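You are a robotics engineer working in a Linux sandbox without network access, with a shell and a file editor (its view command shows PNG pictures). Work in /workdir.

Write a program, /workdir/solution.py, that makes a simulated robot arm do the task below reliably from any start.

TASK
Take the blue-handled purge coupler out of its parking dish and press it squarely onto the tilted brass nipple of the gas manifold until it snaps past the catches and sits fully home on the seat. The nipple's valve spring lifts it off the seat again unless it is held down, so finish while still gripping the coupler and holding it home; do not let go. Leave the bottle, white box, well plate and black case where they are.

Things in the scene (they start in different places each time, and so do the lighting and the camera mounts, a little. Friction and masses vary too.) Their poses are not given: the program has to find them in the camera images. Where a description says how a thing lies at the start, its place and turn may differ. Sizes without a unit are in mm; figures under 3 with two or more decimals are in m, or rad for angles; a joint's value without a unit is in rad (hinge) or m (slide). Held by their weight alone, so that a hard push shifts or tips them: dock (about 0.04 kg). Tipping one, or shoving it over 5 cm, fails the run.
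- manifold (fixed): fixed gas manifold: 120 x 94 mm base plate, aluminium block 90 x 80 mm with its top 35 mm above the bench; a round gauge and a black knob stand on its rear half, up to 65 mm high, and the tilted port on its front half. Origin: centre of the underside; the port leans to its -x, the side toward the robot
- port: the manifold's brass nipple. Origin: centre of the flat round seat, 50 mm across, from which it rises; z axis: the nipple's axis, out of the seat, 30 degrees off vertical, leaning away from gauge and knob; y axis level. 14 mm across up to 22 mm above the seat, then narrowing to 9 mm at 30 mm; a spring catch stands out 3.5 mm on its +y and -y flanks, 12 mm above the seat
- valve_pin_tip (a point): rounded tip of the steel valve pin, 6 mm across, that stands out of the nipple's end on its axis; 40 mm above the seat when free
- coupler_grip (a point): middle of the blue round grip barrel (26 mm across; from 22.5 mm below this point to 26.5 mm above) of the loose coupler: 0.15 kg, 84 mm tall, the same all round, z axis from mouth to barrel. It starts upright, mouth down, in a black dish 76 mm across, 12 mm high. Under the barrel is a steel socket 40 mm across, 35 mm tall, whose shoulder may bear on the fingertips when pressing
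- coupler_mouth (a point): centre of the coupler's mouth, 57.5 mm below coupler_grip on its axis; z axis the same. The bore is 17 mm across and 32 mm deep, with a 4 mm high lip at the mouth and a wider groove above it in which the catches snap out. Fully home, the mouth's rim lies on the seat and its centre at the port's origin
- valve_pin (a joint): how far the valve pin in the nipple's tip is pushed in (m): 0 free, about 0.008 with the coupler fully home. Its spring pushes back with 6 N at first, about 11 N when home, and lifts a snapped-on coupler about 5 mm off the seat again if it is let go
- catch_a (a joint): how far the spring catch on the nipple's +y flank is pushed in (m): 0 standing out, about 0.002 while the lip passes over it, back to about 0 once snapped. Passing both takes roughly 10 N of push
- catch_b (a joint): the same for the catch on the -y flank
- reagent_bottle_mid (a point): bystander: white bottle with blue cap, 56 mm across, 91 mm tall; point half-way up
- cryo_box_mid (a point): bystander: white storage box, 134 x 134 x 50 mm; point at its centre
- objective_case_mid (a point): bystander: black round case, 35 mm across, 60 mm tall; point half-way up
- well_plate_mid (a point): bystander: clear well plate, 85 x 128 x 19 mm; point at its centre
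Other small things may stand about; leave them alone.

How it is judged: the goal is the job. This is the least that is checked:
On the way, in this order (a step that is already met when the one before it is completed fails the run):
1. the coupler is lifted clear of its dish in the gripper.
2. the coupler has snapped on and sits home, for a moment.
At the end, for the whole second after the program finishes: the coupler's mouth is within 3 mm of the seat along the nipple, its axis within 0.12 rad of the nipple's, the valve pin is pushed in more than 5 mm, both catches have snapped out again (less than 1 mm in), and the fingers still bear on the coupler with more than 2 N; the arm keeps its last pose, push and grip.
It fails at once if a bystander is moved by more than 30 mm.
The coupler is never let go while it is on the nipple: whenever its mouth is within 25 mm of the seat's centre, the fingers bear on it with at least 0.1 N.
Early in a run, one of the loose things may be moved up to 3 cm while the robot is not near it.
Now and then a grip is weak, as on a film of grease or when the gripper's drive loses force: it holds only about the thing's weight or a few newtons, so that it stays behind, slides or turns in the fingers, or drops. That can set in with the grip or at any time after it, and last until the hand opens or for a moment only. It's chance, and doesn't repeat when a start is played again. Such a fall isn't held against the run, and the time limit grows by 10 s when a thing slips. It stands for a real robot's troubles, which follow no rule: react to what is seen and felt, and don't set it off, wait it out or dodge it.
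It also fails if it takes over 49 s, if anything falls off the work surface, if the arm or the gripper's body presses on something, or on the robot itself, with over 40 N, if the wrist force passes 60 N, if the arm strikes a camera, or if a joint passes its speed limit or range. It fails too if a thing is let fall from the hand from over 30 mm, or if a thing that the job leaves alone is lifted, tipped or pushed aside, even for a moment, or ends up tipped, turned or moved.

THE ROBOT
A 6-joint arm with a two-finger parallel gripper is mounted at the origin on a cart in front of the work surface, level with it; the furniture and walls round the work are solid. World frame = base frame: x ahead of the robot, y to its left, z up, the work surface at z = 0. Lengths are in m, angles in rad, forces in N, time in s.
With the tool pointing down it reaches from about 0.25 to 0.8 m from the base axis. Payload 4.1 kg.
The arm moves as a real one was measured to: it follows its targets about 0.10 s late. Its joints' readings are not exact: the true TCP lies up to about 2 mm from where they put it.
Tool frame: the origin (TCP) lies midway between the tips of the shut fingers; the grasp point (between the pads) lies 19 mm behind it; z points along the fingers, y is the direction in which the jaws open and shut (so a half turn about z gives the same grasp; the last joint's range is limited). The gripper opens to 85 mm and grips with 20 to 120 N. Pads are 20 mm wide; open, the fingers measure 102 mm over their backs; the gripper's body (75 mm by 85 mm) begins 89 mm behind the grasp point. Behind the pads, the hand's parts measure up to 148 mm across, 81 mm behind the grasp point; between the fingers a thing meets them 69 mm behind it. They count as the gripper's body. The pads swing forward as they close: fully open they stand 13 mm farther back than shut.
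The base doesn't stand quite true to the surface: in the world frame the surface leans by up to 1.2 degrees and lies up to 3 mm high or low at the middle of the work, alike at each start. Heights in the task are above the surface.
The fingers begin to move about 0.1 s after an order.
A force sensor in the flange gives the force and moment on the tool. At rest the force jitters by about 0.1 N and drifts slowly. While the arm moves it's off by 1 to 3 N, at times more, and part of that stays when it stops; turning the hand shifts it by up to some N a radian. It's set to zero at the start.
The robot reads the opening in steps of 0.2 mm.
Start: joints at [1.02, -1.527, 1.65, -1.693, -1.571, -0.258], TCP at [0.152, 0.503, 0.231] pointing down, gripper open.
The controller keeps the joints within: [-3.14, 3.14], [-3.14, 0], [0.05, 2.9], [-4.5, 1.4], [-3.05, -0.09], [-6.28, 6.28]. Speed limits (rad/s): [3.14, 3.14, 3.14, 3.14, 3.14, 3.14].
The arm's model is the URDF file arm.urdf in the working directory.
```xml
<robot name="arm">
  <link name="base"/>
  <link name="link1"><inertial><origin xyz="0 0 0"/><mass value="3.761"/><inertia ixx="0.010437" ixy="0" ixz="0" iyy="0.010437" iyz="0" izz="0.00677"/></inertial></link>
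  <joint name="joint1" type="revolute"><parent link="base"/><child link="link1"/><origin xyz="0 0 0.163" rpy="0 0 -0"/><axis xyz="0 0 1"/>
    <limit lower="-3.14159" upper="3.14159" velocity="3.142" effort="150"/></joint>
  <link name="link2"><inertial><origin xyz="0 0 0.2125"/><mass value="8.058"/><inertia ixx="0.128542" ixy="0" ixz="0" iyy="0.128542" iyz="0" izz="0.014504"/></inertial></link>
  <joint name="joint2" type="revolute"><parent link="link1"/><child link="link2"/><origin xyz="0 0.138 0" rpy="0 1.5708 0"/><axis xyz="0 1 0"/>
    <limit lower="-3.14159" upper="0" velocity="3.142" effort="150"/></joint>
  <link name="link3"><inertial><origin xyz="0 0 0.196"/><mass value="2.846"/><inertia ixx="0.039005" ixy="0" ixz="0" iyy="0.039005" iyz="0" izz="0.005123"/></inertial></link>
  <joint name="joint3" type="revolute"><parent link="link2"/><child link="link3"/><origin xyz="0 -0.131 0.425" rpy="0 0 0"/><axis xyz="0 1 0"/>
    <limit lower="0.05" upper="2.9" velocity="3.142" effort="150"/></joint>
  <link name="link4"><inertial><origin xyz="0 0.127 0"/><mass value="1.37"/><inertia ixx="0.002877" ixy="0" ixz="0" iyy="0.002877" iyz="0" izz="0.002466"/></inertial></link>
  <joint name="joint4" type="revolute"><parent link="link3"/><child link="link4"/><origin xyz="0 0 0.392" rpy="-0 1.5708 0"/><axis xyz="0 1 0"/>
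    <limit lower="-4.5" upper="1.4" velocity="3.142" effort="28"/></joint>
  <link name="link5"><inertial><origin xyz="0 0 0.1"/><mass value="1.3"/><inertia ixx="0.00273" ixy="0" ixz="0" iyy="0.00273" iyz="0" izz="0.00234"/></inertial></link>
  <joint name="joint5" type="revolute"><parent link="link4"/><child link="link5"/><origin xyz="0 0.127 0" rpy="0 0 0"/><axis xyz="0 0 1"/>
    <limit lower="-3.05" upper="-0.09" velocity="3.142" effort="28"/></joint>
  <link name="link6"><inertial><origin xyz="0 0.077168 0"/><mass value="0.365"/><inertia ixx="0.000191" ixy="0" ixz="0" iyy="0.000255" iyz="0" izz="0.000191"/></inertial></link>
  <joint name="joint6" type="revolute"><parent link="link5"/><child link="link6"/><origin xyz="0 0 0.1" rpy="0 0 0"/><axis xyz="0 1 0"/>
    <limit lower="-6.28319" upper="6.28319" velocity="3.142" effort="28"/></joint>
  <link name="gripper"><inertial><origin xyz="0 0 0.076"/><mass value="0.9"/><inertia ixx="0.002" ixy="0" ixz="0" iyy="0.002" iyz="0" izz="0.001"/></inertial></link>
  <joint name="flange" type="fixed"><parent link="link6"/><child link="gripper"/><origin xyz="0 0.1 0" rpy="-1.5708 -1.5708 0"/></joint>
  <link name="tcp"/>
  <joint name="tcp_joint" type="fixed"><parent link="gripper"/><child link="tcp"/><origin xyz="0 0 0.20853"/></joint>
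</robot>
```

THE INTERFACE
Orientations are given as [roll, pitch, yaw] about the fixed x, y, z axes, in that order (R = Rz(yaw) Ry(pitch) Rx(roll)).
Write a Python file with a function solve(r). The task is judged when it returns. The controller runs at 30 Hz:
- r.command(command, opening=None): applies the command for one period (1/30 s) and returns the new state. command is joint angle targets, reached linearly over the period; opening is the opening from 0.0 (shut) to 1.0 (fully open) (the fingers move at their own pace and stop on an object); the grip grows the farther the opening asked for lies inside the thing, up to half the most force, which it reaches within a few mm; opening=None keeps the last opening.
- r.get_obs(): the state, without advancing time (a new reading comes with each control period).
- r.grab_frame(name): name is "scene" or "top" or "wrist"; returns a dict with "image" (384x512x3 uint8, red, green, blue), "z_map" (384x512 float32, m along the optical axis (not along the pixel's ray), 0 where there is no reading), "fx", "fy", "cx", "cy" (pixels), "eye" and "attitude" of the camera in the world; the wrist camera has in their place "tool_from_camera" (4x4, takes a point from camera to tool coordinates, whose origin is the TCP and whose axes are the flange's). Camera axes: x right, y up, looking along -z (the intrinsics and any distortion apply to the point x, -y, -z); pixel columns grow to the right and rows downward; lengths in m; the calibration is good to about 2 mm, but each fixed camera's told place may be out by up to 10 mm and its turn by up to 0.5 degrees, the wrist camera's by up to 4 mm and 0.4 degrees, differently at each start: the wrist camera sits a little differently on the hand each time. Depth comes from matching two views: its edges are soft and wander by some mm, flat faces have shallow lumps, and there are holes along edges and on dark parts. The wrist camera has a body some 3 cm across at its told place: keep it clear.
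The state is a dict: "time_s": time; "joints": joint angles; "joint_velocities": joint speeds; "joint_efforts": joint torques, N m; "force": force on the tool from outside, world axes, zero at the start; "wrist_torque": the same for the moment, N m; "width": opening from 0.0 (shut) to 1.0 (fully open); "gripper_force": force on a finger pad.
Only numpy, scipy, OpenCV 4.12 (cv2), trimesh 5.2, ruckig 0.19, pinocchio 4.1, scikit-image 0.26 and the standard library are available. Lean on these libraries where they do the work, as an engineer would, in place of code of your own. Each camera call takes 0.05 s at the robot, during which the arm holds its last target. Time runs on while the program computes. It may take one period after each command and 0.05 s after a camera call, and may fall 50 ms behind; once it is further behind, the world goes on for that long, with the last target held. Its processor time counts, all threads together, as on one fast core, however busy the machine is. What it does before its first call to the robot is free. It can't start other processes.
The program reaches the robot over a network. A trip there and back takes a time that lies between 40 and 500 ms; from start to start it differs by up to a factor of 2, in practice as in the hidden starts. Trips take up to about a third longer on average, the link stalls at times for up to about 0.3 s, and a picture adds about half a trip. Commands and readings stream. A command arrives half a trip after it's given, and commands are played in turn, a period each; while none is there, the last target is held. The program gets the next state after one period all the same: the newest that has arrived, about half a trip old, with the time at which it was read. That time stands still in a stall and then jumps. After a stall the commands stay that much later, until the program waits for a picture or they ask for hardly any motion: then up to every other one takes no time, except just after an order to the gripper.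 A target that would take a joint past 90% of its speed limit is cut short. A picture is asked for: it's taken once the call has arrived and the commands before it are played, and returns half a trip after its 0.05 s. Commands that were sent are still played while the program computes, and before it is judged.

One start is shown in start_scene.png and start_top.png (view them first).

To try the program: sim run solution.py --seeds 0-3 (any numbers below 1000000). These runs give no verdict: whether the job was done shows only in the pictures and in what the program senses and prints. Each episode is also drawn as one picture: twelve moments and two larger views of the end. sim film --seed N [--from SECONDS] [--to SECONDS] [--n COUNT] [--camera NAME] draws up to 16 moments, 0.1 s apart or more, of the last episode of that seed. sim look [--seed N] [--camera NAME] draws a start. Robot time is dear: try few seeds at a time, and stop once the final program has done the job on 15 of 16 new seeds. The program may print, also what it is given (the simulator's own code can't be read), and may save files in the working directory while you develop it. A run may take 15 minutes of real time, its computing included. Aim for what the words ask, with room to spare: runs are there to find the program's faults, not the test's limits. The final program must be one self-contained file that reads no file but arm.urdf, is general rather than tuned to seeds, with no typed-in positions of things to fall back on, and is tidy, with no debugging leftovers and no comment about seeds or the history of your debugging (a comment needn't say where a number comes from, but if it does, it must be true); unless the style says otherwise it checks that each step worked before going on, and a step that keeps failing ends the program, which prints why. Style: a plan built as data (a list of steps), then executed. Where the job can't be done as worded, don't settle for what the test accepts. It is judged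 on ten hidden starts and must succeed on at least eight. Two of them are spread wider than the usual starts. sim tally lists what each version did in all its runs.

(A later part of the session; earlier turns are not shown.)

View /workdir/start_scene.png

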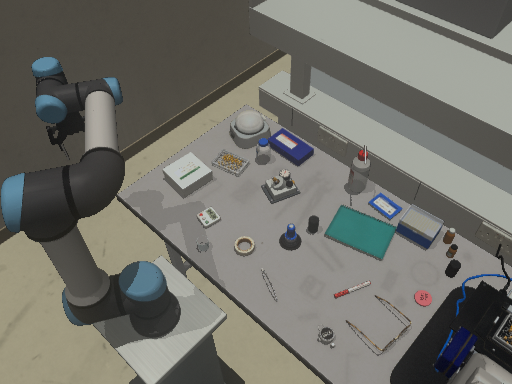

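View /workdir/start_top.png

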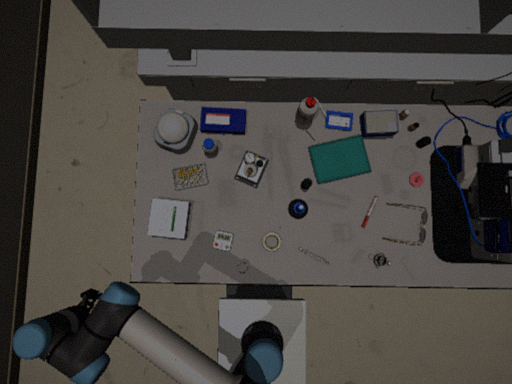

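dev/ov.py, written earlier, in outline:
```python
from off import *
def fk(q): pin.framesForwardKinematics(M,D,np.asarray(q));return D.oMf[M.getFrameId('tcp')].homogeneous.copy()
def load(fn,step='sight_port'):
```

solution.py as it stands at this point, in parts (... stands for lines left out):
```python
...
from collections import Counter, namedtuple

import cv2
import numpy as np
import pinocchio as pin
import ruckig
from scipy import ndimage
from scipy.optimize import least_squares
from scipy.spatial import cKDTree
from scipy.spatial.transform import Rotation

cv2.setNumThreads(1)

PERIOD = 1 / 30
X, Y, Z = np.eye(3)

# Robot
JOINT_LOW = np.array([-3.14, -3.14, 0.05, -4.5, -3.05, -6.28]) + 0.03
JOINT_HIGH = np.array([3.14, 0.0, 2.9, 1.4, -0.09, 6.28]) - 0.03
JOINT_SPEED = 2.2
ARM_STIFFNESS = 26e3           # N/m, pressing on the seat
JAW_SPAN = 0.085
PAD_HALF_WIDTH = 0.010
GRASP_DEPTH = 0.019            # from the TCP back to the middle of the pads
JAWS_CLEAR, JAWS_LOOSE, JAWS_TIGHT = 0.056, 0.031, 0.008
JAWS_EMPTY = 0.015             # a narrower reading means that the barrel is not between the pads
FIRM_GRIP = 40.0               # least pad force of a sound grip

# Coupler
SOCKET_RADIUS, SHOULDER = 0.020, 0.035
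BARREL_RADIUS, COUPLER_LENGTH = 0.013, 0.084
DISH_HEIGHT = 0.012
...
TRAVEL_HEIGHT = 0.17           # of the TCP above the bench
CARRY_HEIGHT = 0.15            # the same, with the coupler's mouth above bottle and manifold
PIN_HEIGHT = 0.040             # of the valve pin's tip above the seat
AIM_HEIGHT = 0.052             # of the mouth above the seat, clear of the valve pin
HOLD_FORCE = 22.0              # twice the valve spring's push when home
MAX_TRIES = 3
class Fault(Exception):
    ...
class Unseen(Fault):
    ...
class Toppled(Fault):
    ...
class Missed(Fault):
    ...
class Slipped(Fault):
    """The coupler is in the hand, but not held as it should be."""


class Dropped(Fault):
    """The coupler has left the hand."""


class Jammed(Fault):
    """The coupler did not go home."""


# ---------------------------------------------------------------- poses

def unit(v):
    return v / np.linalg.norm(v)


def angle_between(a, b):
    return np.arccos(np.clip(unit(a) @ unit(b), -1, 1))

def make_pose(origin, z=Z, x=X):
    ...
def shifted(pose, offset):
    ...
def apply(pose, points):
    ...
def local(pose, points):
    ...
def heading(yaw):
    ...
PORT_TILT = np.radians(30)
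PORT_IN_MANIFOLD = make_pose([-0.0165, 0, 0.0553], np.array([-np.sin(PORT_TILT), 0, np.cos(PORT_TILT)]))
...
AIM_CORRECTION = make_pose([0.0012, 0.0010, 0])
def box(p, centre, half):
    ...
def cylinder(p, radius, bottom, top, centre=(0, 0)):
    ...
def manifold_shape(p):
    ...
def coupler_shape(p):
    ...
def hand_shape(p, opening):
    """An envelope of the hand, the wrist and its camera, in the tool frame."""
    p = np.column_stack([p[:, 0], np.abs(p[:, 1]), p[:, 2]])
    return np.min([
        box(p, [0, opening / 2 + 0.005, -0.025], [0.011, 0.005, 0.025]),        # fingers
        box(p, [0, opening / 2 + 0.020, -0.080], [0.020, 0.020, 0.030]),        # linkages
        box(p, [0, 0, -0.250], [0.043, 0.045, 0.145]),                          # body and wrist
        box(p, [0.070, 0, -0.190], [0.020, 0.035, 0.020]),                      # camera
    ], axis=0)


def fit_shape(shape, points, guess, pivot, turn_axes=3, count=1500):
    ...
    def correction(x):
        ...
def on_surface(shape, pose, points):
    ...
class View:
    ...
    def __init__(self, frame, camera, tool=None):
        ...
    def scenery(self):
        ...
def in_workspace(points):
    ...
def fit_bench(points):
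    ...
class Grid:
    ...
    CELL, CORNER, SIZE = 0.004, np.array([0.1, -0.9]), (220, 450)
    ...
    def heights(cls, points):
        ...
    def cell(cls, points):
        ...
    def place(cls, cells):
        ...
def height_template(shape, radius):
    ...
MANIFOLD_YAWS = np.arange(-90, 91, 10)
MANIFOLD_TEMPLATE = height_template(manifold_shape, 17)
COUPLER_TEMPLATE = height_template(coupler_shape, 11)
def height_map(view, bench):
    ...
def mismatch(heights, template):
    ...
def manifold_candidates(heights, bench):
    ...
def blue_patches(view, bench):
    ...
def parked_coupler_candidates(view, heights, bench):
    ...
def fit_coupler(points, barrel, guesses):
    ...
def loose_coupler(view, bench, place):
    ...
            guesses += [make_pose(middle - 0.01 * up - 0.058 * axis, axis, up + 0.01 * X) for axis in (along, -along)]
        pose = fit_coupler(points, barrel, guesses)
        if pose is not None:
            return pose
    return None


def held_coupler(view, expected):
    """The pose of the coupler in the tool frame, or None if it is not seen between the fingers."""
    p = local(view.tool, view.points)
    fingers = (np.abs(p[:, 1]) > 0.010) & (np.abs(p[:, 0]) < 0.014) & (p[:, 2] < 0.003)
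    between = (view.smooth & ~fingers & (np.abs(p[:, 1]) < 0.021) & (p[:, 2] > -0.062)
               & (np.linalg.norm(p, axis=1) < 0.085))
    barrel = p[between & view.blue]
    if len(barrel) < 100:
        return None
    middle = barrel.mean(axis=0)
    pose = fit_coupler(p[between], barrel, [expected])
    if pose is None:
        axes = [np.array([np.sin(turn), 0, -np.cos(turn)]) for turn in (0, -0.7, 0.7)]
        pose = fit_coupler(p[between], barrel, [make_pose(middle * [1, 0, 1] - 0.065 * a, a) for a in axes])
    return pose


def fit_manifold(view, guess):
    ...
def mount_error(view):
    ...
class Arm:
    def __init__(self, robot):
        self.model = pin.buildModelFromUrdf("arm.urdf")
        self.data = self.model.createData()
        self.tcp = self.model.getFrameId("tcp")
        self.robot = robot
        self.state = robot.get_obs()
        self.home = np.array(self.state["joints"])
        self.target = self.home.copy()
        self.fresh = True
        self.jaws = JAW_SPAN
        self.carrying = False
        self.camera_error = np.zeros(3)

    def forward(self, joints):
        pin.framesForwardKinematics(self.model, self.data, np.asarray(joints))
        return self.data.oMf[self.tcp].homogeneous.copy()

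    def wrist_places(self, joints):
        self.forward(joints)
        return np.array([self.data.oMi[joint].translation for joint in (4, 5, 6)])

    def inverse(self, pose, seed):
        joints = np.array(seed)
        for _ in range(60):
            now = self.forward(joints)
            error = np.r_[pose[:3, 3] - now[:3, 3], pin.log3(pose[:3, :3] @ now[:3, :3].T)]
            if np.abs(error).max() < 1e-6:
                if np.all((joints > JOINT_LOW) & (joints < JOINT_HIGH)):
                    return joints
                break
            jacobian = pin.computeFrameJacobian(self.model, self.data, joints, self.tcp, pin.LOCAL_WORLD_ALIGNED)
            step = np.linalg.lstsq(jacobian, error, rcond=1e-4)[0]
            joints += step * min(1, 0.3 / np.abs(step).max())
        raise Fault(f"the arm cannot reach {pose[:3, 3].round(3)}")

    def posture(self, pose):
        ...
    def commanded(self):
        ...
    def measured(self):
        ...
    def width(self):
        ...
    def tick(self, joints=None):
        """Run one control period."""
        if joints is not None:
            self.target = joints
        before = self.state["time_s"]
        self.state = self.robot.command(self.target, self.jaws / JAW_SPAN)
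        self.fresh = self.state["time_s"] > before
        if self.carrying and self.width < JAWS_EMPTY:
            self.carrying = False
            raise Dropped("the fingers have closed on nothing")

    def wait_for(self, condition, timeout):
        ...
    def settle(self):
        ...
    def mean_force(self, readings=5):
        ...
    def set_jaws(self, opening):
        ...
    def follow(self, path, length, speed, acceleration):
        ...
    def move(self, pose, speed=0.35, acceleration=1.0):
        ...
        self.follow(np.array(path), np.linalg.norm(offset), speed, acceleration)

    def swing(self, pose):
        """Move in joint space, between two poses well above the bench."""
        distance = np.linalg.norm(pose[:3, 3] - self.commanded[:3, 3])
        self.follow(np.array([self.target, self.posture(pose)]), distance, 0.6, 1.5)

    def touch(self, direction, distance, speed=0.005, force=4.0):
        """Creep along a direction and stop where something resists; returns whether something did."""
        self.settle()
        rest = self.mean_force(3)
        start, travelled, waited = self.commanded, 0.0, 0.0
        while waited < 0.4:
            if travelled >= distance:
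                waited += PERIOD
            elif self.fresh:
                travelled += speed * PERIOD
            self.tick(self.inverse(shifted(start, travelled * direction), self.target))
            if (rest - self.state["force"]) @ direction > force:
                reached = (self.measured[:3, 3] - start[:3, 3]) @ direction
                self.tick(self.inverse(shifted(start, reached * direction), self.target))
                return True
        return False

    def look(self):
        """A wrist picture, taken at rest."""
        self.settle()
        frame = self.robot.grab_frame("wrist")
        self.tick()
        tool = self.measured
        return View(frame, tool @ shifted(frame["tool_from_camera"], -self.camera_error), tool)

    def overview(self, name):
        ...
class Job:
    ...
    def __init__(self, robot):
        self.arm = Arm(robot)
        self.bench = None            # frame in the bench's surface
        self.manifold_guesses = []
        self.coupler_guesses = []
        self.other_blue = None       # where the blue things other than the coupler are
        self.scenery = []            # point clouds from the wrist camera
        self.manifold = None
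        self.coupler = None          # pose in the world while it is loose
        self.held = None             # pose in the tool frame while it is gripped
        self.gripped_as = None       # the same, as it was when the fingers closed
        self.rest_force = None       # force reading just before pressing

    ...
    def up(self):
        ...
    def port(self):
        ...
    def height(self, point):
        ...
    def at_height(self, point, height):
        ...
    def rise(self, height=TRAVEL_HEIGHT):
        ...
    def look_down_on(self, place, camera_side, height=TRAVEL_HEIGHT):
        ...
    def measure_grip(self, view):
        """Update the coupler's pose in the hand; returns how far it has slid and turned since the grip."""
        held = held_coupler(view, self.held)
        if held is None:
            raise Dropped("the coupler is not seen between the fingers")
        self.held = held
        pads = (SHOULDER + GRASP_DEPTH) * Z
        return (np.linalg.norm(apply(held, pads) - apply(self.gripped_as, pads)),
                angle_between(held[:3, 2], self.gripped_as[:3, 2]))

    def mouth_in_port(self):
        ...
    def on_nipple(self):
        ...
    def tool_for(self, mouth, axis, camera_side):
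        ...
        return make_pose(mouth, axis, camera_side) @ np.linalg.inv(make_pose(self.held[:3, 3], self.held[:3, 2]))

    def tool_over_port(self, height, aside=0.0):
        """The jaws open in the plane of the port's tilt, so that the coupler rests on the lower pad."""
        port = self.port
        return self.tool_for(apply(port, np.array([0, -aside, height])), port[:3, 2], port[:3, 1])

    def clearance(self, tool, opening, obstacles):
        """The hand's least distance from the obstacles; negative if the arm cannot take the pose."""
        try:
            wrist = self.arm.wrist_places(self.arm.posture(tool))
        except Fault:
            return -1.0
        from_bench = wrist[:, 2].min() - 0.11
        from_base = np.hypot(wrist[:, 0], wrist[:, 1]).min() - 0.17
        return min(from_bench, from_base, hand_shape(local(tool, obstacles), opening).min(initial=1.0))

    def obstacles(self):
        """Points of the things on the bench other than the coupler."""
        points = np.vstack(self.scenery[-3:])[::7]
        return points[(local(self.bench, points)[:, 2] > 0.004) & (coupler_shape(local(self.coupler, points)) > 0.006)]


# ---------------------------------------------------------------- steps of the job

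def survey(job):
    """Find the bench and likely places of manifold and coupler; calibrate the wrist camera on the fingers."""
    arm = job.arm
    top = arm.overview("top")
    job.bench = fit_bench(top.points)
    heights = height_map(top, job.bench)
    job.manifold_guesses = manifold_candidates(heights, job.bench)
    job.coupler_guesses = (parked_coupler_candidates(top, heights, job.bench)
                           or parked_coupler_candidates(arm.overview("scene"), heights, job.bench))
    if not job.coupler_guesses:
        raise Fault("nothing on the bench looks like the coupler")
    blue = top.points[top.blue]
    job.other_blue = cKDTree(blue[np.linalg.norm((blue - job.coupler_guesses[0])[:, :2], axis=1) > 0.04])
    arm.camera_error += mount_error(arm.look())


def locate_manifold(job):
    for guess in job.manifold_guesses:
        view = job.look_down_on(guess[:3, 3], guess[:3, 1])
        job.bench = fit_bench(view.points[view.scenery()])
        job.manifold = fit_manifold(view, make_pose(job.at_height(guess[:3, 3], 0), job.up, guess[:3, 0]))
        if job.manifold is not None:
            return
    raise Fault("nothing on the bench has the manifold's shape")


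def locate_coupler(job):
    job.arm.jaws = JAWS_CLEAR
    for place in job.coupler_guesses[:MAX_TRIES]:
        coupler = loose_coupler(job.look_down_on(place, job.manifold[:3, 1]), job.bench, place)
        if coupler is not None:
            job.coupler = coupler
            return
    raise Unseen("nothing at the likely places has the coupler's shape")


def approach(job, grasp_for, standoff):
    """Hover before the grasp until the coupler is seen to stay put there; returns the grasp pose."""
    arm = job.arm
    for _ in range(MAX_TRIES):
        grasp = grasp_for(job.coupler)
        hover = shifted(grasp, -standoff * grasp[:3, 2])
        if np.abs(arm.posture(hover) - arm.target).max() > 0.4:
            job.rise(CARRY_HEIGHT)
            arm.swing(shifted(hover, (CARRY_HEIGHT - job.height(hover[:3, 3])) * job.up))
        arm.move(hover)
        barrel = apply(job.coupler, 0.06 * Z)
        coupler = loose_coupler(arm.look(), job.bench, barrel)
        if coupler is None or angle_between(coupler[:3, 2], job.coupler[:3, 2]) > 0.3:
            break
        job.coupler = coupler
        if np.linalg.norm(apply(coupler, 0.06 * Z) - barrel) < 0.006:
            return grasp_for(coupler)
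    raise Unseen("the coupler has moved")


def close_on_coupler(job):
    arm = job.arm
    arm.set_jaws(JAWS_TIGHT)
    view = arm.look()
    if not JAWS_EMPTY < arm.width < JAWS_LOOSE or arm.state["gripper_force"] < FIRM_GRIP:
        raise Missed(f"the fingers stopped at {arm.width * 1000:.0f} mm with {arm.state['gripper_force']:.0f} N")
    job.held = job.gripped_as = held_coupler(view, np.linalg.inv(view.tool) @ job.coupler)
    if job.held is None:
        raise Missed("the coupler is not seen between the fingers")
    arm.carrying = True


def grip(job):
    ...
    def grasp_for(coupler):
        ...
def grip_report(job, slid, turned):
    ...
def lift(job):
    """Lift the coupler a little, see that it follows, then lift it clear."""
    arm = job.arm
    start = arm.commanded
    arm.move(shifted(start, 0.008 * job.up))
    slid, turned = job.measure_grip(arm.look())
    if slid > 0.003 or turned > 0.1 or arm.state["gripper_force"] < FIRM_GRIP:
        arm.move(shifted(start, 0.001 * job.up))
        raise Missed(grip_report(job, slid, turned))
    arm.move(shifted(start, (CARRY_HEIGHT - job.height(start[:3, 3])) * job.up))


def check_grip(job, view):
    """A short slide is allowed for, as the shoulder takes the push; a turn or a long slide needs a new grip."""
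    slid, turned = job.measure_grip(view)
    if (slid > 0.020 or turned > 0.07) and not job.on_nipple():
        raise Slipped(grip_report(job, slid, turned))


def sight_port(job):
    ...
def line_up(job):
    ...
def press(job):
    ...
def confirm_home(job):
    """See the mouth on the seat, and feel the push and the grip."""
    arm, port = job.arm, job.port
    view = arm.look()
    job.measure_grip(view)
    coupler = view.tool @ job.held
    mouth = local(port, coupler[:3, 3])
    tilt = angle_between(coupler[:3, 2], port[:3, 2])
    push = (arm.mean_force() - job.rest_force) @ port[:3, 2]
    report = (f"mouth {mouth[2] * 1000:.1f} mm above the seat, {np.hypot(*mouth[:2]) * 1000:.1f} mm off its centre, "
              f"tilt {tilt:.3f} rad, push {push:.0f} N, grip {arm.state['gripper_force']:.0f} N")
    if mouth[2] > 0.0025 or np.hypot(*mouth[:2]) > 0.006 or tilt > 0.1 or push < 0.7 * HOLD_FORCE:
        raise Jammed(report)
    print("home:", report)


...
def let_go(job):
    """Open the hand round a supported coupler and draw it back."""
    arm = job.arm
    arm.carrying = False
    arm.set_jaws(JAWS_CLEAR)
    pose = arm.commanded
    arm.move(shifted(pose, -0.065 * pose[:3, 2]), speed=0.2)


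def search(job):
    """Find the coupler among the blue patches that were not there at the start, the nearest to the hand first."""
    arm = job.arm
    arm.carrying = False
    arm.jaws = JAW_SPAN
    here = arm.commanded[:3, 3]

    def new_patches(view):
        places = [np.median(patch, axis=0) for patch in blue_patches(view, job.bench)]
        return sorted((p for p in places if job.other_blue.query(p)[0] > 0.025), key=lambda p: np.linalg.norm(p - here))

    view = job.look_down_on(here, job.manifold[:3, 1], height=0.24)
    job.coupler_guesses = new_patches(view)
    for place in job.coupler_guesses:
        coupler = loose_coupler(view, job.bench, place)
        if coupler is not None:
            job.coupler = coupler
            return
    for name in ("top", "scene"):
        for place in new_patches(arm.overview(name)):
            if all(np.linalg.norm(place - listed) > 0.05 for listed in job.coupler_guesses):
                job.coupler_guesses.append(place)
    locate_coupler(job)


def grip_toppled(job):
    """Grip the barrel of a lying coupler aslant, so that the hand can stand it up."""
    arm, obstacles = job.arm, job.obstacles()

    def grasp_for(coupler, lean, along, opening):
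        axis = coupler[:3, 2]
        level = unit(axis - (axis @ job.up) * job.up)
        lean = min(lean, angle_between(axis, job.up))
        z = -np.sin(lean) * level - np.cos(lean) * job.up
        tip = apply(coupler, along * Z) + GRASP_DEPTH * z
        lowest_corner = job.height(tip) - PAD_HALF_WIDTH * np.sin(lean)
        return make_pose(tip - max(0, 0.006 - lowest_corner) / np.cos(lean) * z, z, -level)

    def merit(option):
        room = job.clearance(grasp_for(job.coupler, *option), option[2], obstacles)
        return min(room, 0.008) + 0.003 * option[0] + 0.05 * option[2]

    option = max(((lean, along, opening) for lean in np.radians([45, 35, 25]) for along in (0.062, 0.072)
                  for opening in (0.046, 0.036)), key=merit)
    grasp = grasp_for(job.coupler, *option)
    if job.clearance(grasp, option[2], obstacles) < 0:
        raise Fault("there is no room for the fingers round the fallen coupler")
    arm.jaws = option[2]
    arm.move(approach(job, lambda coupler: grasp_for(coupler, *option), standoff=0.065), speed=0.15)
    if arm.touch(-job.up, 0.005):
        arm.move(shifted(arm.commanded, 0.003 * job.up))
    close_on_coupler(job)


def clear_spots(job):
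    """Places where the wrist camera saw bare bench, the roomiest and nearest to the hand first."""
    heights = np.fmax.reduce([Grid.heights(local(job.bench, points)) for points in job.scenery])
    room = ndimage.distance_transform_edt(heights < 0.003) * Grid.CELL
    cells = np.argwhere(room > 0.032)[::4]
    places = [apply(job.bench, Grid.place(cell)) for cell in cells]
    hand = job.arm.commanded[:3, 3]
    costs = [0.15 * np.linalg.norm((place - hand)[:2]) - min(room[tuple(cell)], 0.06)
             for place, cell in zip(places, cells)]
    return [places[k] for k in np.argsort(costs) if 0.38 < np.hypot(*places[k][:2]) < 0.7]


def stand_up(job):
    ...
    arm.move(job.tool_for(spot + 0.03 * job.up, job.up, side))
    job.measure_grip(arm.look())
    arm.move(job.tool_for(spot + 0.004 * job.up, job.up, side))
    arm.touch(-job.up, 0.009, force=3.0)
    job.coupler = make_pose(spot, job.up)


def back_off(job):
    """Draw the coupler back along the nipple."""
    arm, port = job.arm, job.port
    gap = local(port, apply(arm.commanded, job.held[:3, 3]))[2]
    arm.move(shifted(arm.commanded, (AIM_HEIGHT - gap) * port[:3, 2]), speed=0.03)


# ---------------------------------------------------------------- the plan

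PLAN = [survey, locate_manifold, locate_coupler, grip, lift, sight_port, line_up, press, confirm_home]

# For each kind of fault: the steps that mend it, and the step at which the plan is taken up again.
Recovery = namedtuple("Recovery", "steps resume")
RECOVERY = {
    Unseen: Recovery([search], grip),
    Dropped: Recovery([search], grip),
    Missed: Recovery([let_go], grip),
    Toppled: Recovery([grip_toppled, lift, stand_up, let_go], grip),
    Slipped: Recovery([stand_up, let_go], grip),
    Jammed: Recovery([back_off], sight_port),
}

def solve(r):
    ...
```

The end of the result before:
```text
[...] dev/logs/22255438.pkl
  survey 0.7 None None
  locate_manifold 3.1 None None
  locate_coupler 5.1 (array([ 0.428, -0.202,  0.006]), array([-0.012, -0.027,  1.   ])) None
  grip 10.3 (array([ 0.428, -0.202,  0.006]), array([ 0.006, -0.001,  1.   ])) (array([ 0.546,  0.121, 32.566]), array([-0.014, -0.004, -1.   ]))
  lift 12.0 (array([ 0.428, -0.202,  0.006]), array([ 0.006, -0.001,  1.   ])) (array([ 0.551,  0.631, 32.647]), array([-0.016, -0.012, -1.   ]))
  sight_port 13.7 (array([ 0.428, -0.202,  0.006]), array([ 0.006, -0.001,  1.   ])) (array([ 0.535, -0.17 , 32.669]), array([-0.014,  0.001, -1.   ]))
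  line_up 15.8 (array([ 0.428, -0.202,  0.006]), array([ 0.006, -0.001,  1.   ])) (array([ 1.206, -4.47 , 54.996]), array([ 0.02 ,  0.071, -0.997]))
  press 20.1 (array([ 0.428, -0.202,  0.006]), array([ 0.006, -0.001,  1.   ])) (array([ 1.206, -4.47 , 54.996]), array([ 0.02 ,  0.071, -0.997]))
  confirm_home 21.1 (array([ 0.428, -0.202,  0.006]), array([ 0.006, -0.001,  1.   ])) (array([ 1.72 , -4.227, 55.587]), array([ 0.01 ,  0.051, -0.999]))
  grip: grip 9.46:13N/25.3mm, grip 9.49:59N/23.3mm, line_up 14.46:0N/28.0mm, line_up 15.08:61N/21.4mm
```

```bash
cd /workdir; python - <<'E'
exec(open('dev/ed.py').read())
rep("JAW_SPAN = 0.085","LINK_RADIUS = 0.06\nJAW_SPAN = 0.085")
rep("means that the barrel is not","means that the coupler is not")
rep('''class Jammed(Fault):
    """The coupler did not go home."""
''','''class Jammed(Fault):
    """The coupler did not go home."""


class Eased(Fault):
    """The push on the seated coupler has fallen off."""
''')
rep("from scipy.spatial import cKDTree\n","from scipy.spatial import cKDTree\nfrom scipy.spatial.distance import cdist\n")
rep("An envelope of the hand, the wrist and its camera","An envelope of the hand and its camera")
rep("box(p, [0, 0, -0.250], [0.043, 0.045, 0.145]),                          # body and wrist","box(p, [0, 0, -0.160], [0.040, 0.045, 0.055]),                          # body")
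rep("def held_coupler(view, expected):","def held_coupler(view, expected, width):")
rep("(np.abs(p[:, 1]) > 0.010) &","(np.abs(p[:, 1]) > width / 2 - 0.002) &")
rep("np.linalg.norm(p, axis=1) < 0.085","np.linalg.norm(p, axis=1) < 0.09")
rep("held_coupler(view, self.held)","held_coupler(view, self.held, self.arm.width)")
rep('''            raise Dropped("the coupler is not seen between the fingers")
        self.held''','''            raise Fault("the coupler is not recognised between the fingers")
        self.held''')
rep("@ job.coupler)\n","@ job.coupler, arm.width)\n")
rep("if not JAWS_EMPTY < arm.width < JAWS_LOOSE or","if not JAWS_EMPTY < arm.width < 2.2 * SOCKET_RADIUS or")
between("    def wrist_places","    def inverse",'''    def skeleton(self, joints):
        """Points along the axes of the base and upper arm, of the forearm, and of the wrist and hand."""
        tool = self.forward(joints)
        shoulder, upper, elbow, wrist1, wrist2, wrist3 = (self.data.oMi[k].translation.copy() for k in range(1, 7))
        upper_end = self.data.oMi[2].act(np.array([0, 0, np.linalg.norm(elbow - shoulder)]))
        chains = ([np.zeros(3), shoulder, upper, upper_end], [elbow, wrist1],
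                  [wrist1, wrist2, wrist3, apply(tool, -0.21 * Z)])
        return [np.vstack([np.linspace(a, b, 8) for a, b in zip(chain, chain[1:])]) for chain in chains]

''')
rep('''        self.carrying = False
        self.camera_error''','''        self.carrying = False
        self.last_held_at = None
        self.camera_error''')
rep('''        if self.carrying and self.width < JAWS_EMPTY:''','''        if self.carrying and self.state["gripper_force"] > 1 and self.width > JAWS_EMPTY:
            self.last_held_at = self.measured[:3, 3]
        if self.carrying and self.width < JAWS_EMPTY:''')
between("        start, travelled, waited","    def look(self)",'''        start, travelled, waited = self.commanded, 0.0, 0.0
        while waited < 0.4:
            reached = (self.measured[:3, 3] - start[:3, 3]) @ direction
            if (rest - self.state["force"]) @ direction > force:
                self.tick(self.inverse(shifted(start, reached * direction), self.target))
                return True
            if travelled >= distance or (self.fresh and travelled > reached + 0.002):
                waited += PERIOD
            elif self.fresh:
                travelled, waited = travelled + speed * PERIOD, 0.0
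            self.tick(self.inverse(shifted(start, travelled * direction), self.target))
        return False

''')
rep("speed=0.005, force=4.0","speed=0.006, force=4.0")
rep('''        self.scenery = []  ''','''        self.furniture = None        # tall things that the top camera sees
        self.scenery = []  ''')
between("    def clearance(self","# ---------------------------------------------------------------- steps of the job",'''    def obstacles(self):
        """A search tree of the points of all things seen but the bench and the coupler."""
        points = np.vstack(self.scenery)[::3]
        raised = local(self.bench, points)[:, 2] > 0.004
        others = coupler_shape(local(self.coupler, points)) > 0.006
        return cKDTree(np.vstack([points[raised & others], self.furniture]), balanced_tree=False)

    def clearance(self, tool, opening, obstacles):
        """The robot's least distance from the obstacles and from itself; negative if it cannot take the pose."""
        try:
            upper_arm, forearm, wrist = self.arm.skeleton(self.arm.posture(tool))
        except Fault:
            return -1.0
        links = np.vstack([forearm, wrist])
        near = obstacles.data[obstacles.query_ball_point(apply(tool, -0.09 * Z), 0.14)]
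        return min(cdist(upper_arm, wrist).min() - 2.3 * LINK_RADIUS,
                   local(self.bench, links)[:, 2].min() - LINK_RADIUS - 0.02,
                   obstacles.query(links, distance_upper_bound=2 * LINK_RADIUS)[0].min() - LINK_RADIUS,
                   hand_shape(local(tool, near), opening).min(initial=1.0))


''')
rep('''    arm.camera_error += mount_error''','''    tall = top.points[(top.points[:, 0] > 0.22) & (top.points[:, 2] > 0.03)][::2]
    off_robot = cdist(tall, np.vstack(arm.skeleton(arm.home))).min(axis=1) > 0.25
    off_coupler = np.linalg.norm((tall - job.coupler_guesses[0])[:, :2], axis=1) > 0.05
    job.furniture = tall[off_robot & off_coupler]
    arm.camera_error += mount_error''')
rep("        arm.move(shifted(start, 0.001 * job.up))\n        raise Missed(grip_report(job, slid, turned))","        report = grip_report(job, slid, turned)\n        arm.touch(-job.up, 0.007)\n        raise Missed(report)")
rep("slid > 0.020 or","slid > 0.025 or")
rep('''    if mouth[2] > 0.0025 or np.hypot(*mouth[:2]) > 0.006 or tilt > 0.1 or push < 0.7 * HOLD_FORCE:
''','''    if push < 0.7 * HOLD_FORCE:
        raise Eased(report)
    if mouth[2] > 0.002 or np.hypot(*mouth[:2]) > 0.006 or tilt > 0.1:
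''')
rep("    Jammed: Recovery([back_off], sight_port),\n","    Jammed: Recovery([back_off], sight_port),\n    Eased: Recovery([], press),\n")
rep("    here = arm.commanded[:3, 3]\n","    here = apply(job.coupler, 0.05 * Z) if arm.last_held_at is None else arm.last_held_at\n    arm.last_held_at = None\n")
rep("the nearest to the hand first.\"\"\"\n    arm = job.arm\n    arm.carrying","the nearest to its last place first.\"\"\"\n    arm = job.arm\n    arm.carrying")
rep("    arm.carrying = False\n    arm.set_jaws(JAWS_CLEAR)","    arm.carrying, arm.last_held_at = False, None\n    arm.set_jaws(JAWS_CLEAR)")
rep('''            job.coupler = coupler
            return
    raise Unseen("nothing at''','''            job.coupler = coupler
            return
    job.coupler = make_pose(job.coupler_guesses[0]) if job.coupler is None else job.coupler
    raise Unseen("nothing at''')
between("def grip_toppled","def clear_spots",'''Slant = namedtuple("Slant", "lean roll along opening")


def slant_grasp(job, coupler, slant):
    """A grasp on a lying coupler: the hand leans toward the barrel's end and rolls about the axis."""
    axis = coupler[:3, 2]
    level = unit(axis - (axis @ job.up) * job.up)
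    lean = min(slant.lean, angle_between(axis, job.up))
    roll = Rotation.from_rotvec(slant.roll * axis)
    z = roll.apply(-np.sin(lean) * level - np.cos(lean) * job.up)
    grasp = make_pose(apply(coupler, slant.along * Z) + GRASP_DEPTH * z, z, -axis if lean > 0.9 else -level)
    tips = np.array([[x, y, 0] for x in (-PAD_HALF_WIDTH, PAD_HALF_WIDTH) for y in (-0.03, 0.03)])
    lowest = local(job.bench, apply(grasp, tips))[:, 2].min()
    return shifted(grasp, max(0, 0.006 - lowest) / (z @ job.up) * z)


def grip_toppled(job):
    """Grip a lying coupler aslant, by socket or barrel, so that the hand can stand it up."""
    arm, obstacles = job.arm, job.obstacles()
    holds = [(0.026, SOCKET_RADIUS), (0.060, BARREL_RADIUS), (0.072, BARREL_RADIUS)]
    slants = [Slant(lean, roll, along, 2 * (radius + gap))
              for along, radius in holds for lean in np.radians([45, 37, 29]) for gap in (0.008, 0.004)
              for roll in ((0, -0.25, 0.25) if radius == SOCKET_RADIUS else (0,))]

    def room(slant):
        return job.clearance(slant_grasp(job, job.coupler, slant), slant.opening, obstacles)

    slant = next((slant for slant in slants if room(slant) > 0.006), None) or max(slants, key=room)
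    if room(slant) < 0.001:
        raise Fault("there is no room for the hand round the fallen coupler")
    arm.jaws = slant.opening
    arm.move(approach(job, lambda coupler: slant_grasp(job, coupler, slant), standoff=0.065), speed=0.15)
    if arm.touch(-job.up, 0.003):
        arm.move(shifted(arm.commanded, 0.004 * job.up))
    close_on_coupler(job)


''')
rep("-axis if lean > 0.9 else -level","roll.apply(-level)")
between("def clear_spots","def back_off",'''def clear_spots(job, count=8):
    """Places where the wrist camera saw bare bench, the roomiest and nearest to the hand first."""
    heights = np.fmax.reduce([Grid.heights(local(job.bench, points)) for points in job.scenery])
    room = ndimage.distance_transform_edt(heights < 0.003) * Grid.CELL
    places = apply(job.bench, Grid.place(np.argwhere(room > 0.036)))
    distances = np.linalg.norm((places - job.arm.commanded[:3, 3])[:, :2], axis=1)
    places = places[np.argsort(0.15 * distances - np.minimum(room[room > 0.036], 0.06))]
    reach = np.hypot(places[:, 0], places[:, 1])
    places, spots = places[(reach > 0.38) & (reach < 0.7)], []
    while len(places) and len(spots) < count:
        spots.append(places[0])
        places = places[np.linalg.norm(places - places[0], axis=1) > 0.04]
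    return spots


def stand_up(job):
    """Set the held coupler down upright on a clear part of the bench."""
    arm, obstacles = job.arm, job.obstacles()
    side = arm.commanded[:3, 0] if angle_between(job.held[:3, 2], -Z) < 0.3 else -arm.commanded[:3, 2]
    yaw = np.arctan2(side[1], side[0]) + (0 if angle_between(job.held[:3, 2], -Z) < 0.3 else 0)
    turns = sorted(np.radians(np.arange(-150, 181, 30)), key=abs)
    spots = clear_spots(job)
    for spot, side in ((spot, heading(yaw + turn)) for turn in turns for spot in spots):
        if job.clearance(job.tool_for(spot, job.up, side), JAWS_CLEAR, obstacles) > 0.012:
            break
    else:
        raise Fault("there is no clear place to stand the coupler")
    mouth_height = CARRY_HEIGHT - SHOULDER
    pose = arm.commanded
    job.rise(job.height(pose[:3, 3]) + mouth_height - job.height(apply(pose, job.held[:3, 3])))
    arm.swing(job.tool_for(spot + mouth_height * job.up, job.up, side))
    arm.move(job.tool_for(spot + 0.03 * job.up, job.up, side))
    job.measure_grip(arm.look())
    arm.move(job.tool_for(spot + 0.004 * job.up, job.up, side))
    arm.touch(-job.up, 0.009, force=3.0)
    job.coupler = make_pose(spot, job.up)


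''')
between("    side = arm.commanded[:3, 0] if","    turns = sorted",'''    across = arm.commanded[:3, 1]
    yaw = np.arctan2(across[1], across[0]) + np.pi / 2
''')
save()
E
cat > dev/tog.py <<'E'
from ov import *
import solution as S
class R:
    def __init__(s,d): s.d=d
    def get_obs(s): return s.d['log'][0][3]
for fn in sys.argv[1:]:
    d=pickle.load(open(fn,'rb'));j=Job(R(d));j.arm.camera_error=d['cam']
    e=[e for e in d['ev'] if e[0]=='search'][-1];j.bench,j.manifold,j.coupler=[e[2][k] for k in('bench','manifold','coupler')]
    for st,n,f,o in d['frames']:
        if n=='wrist' and st in('locate_manifold','locate_coupler','search') and o['time_s']<e[1]+.1:
            T=fk(o['joints']);v=View(f,T@shifted(f['tool_from_camera'],-d['cam']),T);j.scenery.append(v.points[v.scenery()])
    top=fixed(d['frames'][0][2]);tall=top.points[(top.points[:,0]>.22)&(top.points[:,2]>.03)][::2]
    j.furniture=tall[(cdist(tall,np.vstack(j.arm.skeleton(j.arm.home))).min(1)>.25)&(np.linalg.norm((tall-d['ev'][2][2]['coupler'][:3,3])[:,:2],axis=1)>.05)]
    t=time.time();ob=j.obstacles();print(fn,len(ob.data),time.time()-t,'x-dir check',np.cross(j.manifold[:3,0],-Z))
    for along,op in((.026,.056),(.026,.048),(.06,.042),(.072,.034)):
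        print(along,op,[[round(j.clearance(slant_grasp(j,j.coupler,Slant(l,r,along,op)),op,ob)*1e3) for r in(0,-.25,.25)] for l in np.radians([45,37,29])])
    print(time.time()-t,np.round(clear_spots(j),2).tolist(),time.time()-t)
E
python dev/tog.py dev/logs/{22358829,22211082,22217976,21405864}.pkl
```

```text
dev/logs/22358829.pkl 54410 0.23116612434387207 x-dir check [ 0.11  0.99 -0.  ]
0.026 0.056 [[13, 12, 29], [12, 15, 27], [11, 13, 26]]
0.026 0.048 [[13, 14, 28], [12, 15, 26], [11, 13, 25]]
0.06 0.042 [[25, 15, 18], [30, 20, 24], [35, 24, 30]]
0.072 0.034 [[25, 17, 15], [31, 22, 20], [36, 26, 27]]
0.5495510101318359 [[0.37, 0.22, 0.0], [0.46, 0.22, 0.01], [0.4, 0.05, 0.01], [0.5, 0.22, 0.01], [0.55, 0.22, 0.01], [0.59, 0.22, 0.01], [0.45, 0.0, 0.01], [0.63, 0.06, 0.01]] 0.7307484149932861
dev/logs/22211082.pkl 50533 0.08897686004638672 x-dir check [ 0.23  0.97 -0.  ]
0.026 0.056 [[-22, -1000, -10], [8, 1, 20], [35, 43, 34]]
0.026 0.048 [[-22, -1000, -10], [8, 1, 20], [35, 43, 34]]
0.06 0.042 [[-1000, -1000, -1000], [-30, -1000, -16], [11, 13, 9]]
0.072 0.034 [[-1000, -1000, -1000], [-1000, -1000, -29], [0, 3, -2]]
0.22183465957641602 [[0.26, 0.28, -0.0], [0.3, 0.27, -0.0], [0.38, 0.23, 0.0], [0.45, 0.1, 0.0], [0.44, 0.06, 0.0], [0.56, 0.09, 0.01], [0.58, 0.06, 0.01], [0.48, 0.12, 0.0]] 0.3485088348388672
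dev/logs/22217976.pkl 41283 0.06191086769104004 x-dir check [-0.26  0.97  0.  ]
0.026 0.056 [[6, -29, 15], [5, -14, 15], [4, 1, 15]]
0.026 0.048 [[6, -29, 14], [5, -14, 14], [3, 1, 14]]
0.06 0.042 [[-5, -1000, -1], [-5, -1000, 0], [-5, -15, 0]]
0.072 0.034 [[-6, -1000, -2], [-5, -1000, -1], [-5, -25, -1]]
0.3107728958129883 [[0.66, -0.03, 0.01], [0.51, -0.27, 0.01], [0.54, -0.23, 0.01]] 0.41560983657836914
dev/logs/21405864.pkl 45617 0.06242537498474121 x-dir check [ 0.41  0.91 -0.  ]
0.026 0.056 [[-1, -1, -1], [-1, -1, -1], [-1, -1, -1]]
0.026 0.048 [[-2, -2, -2], [-2, -2, -2], [-2, -2, -2]]
0.06 0.042 [[13, 12, 16], [13, 12, 16], [13, 12, 16]]
0.072 0.034 [[22, 22, 24], [22, 22, 24], [22, 22, 24]]
0.4056816101074219 [[0.44, 0.18, 0.0], [0.43, 0.08, 0.0], [0.38, 0.06, 0.0], [0.48, 0.17, 0.0], [0.54, 0.14, 0.0], [0.43, 0.14, 0.0], [0.6, 0.12, 0.01], [0.64, -0.02, 0.01]] 0.5170245170593262
```

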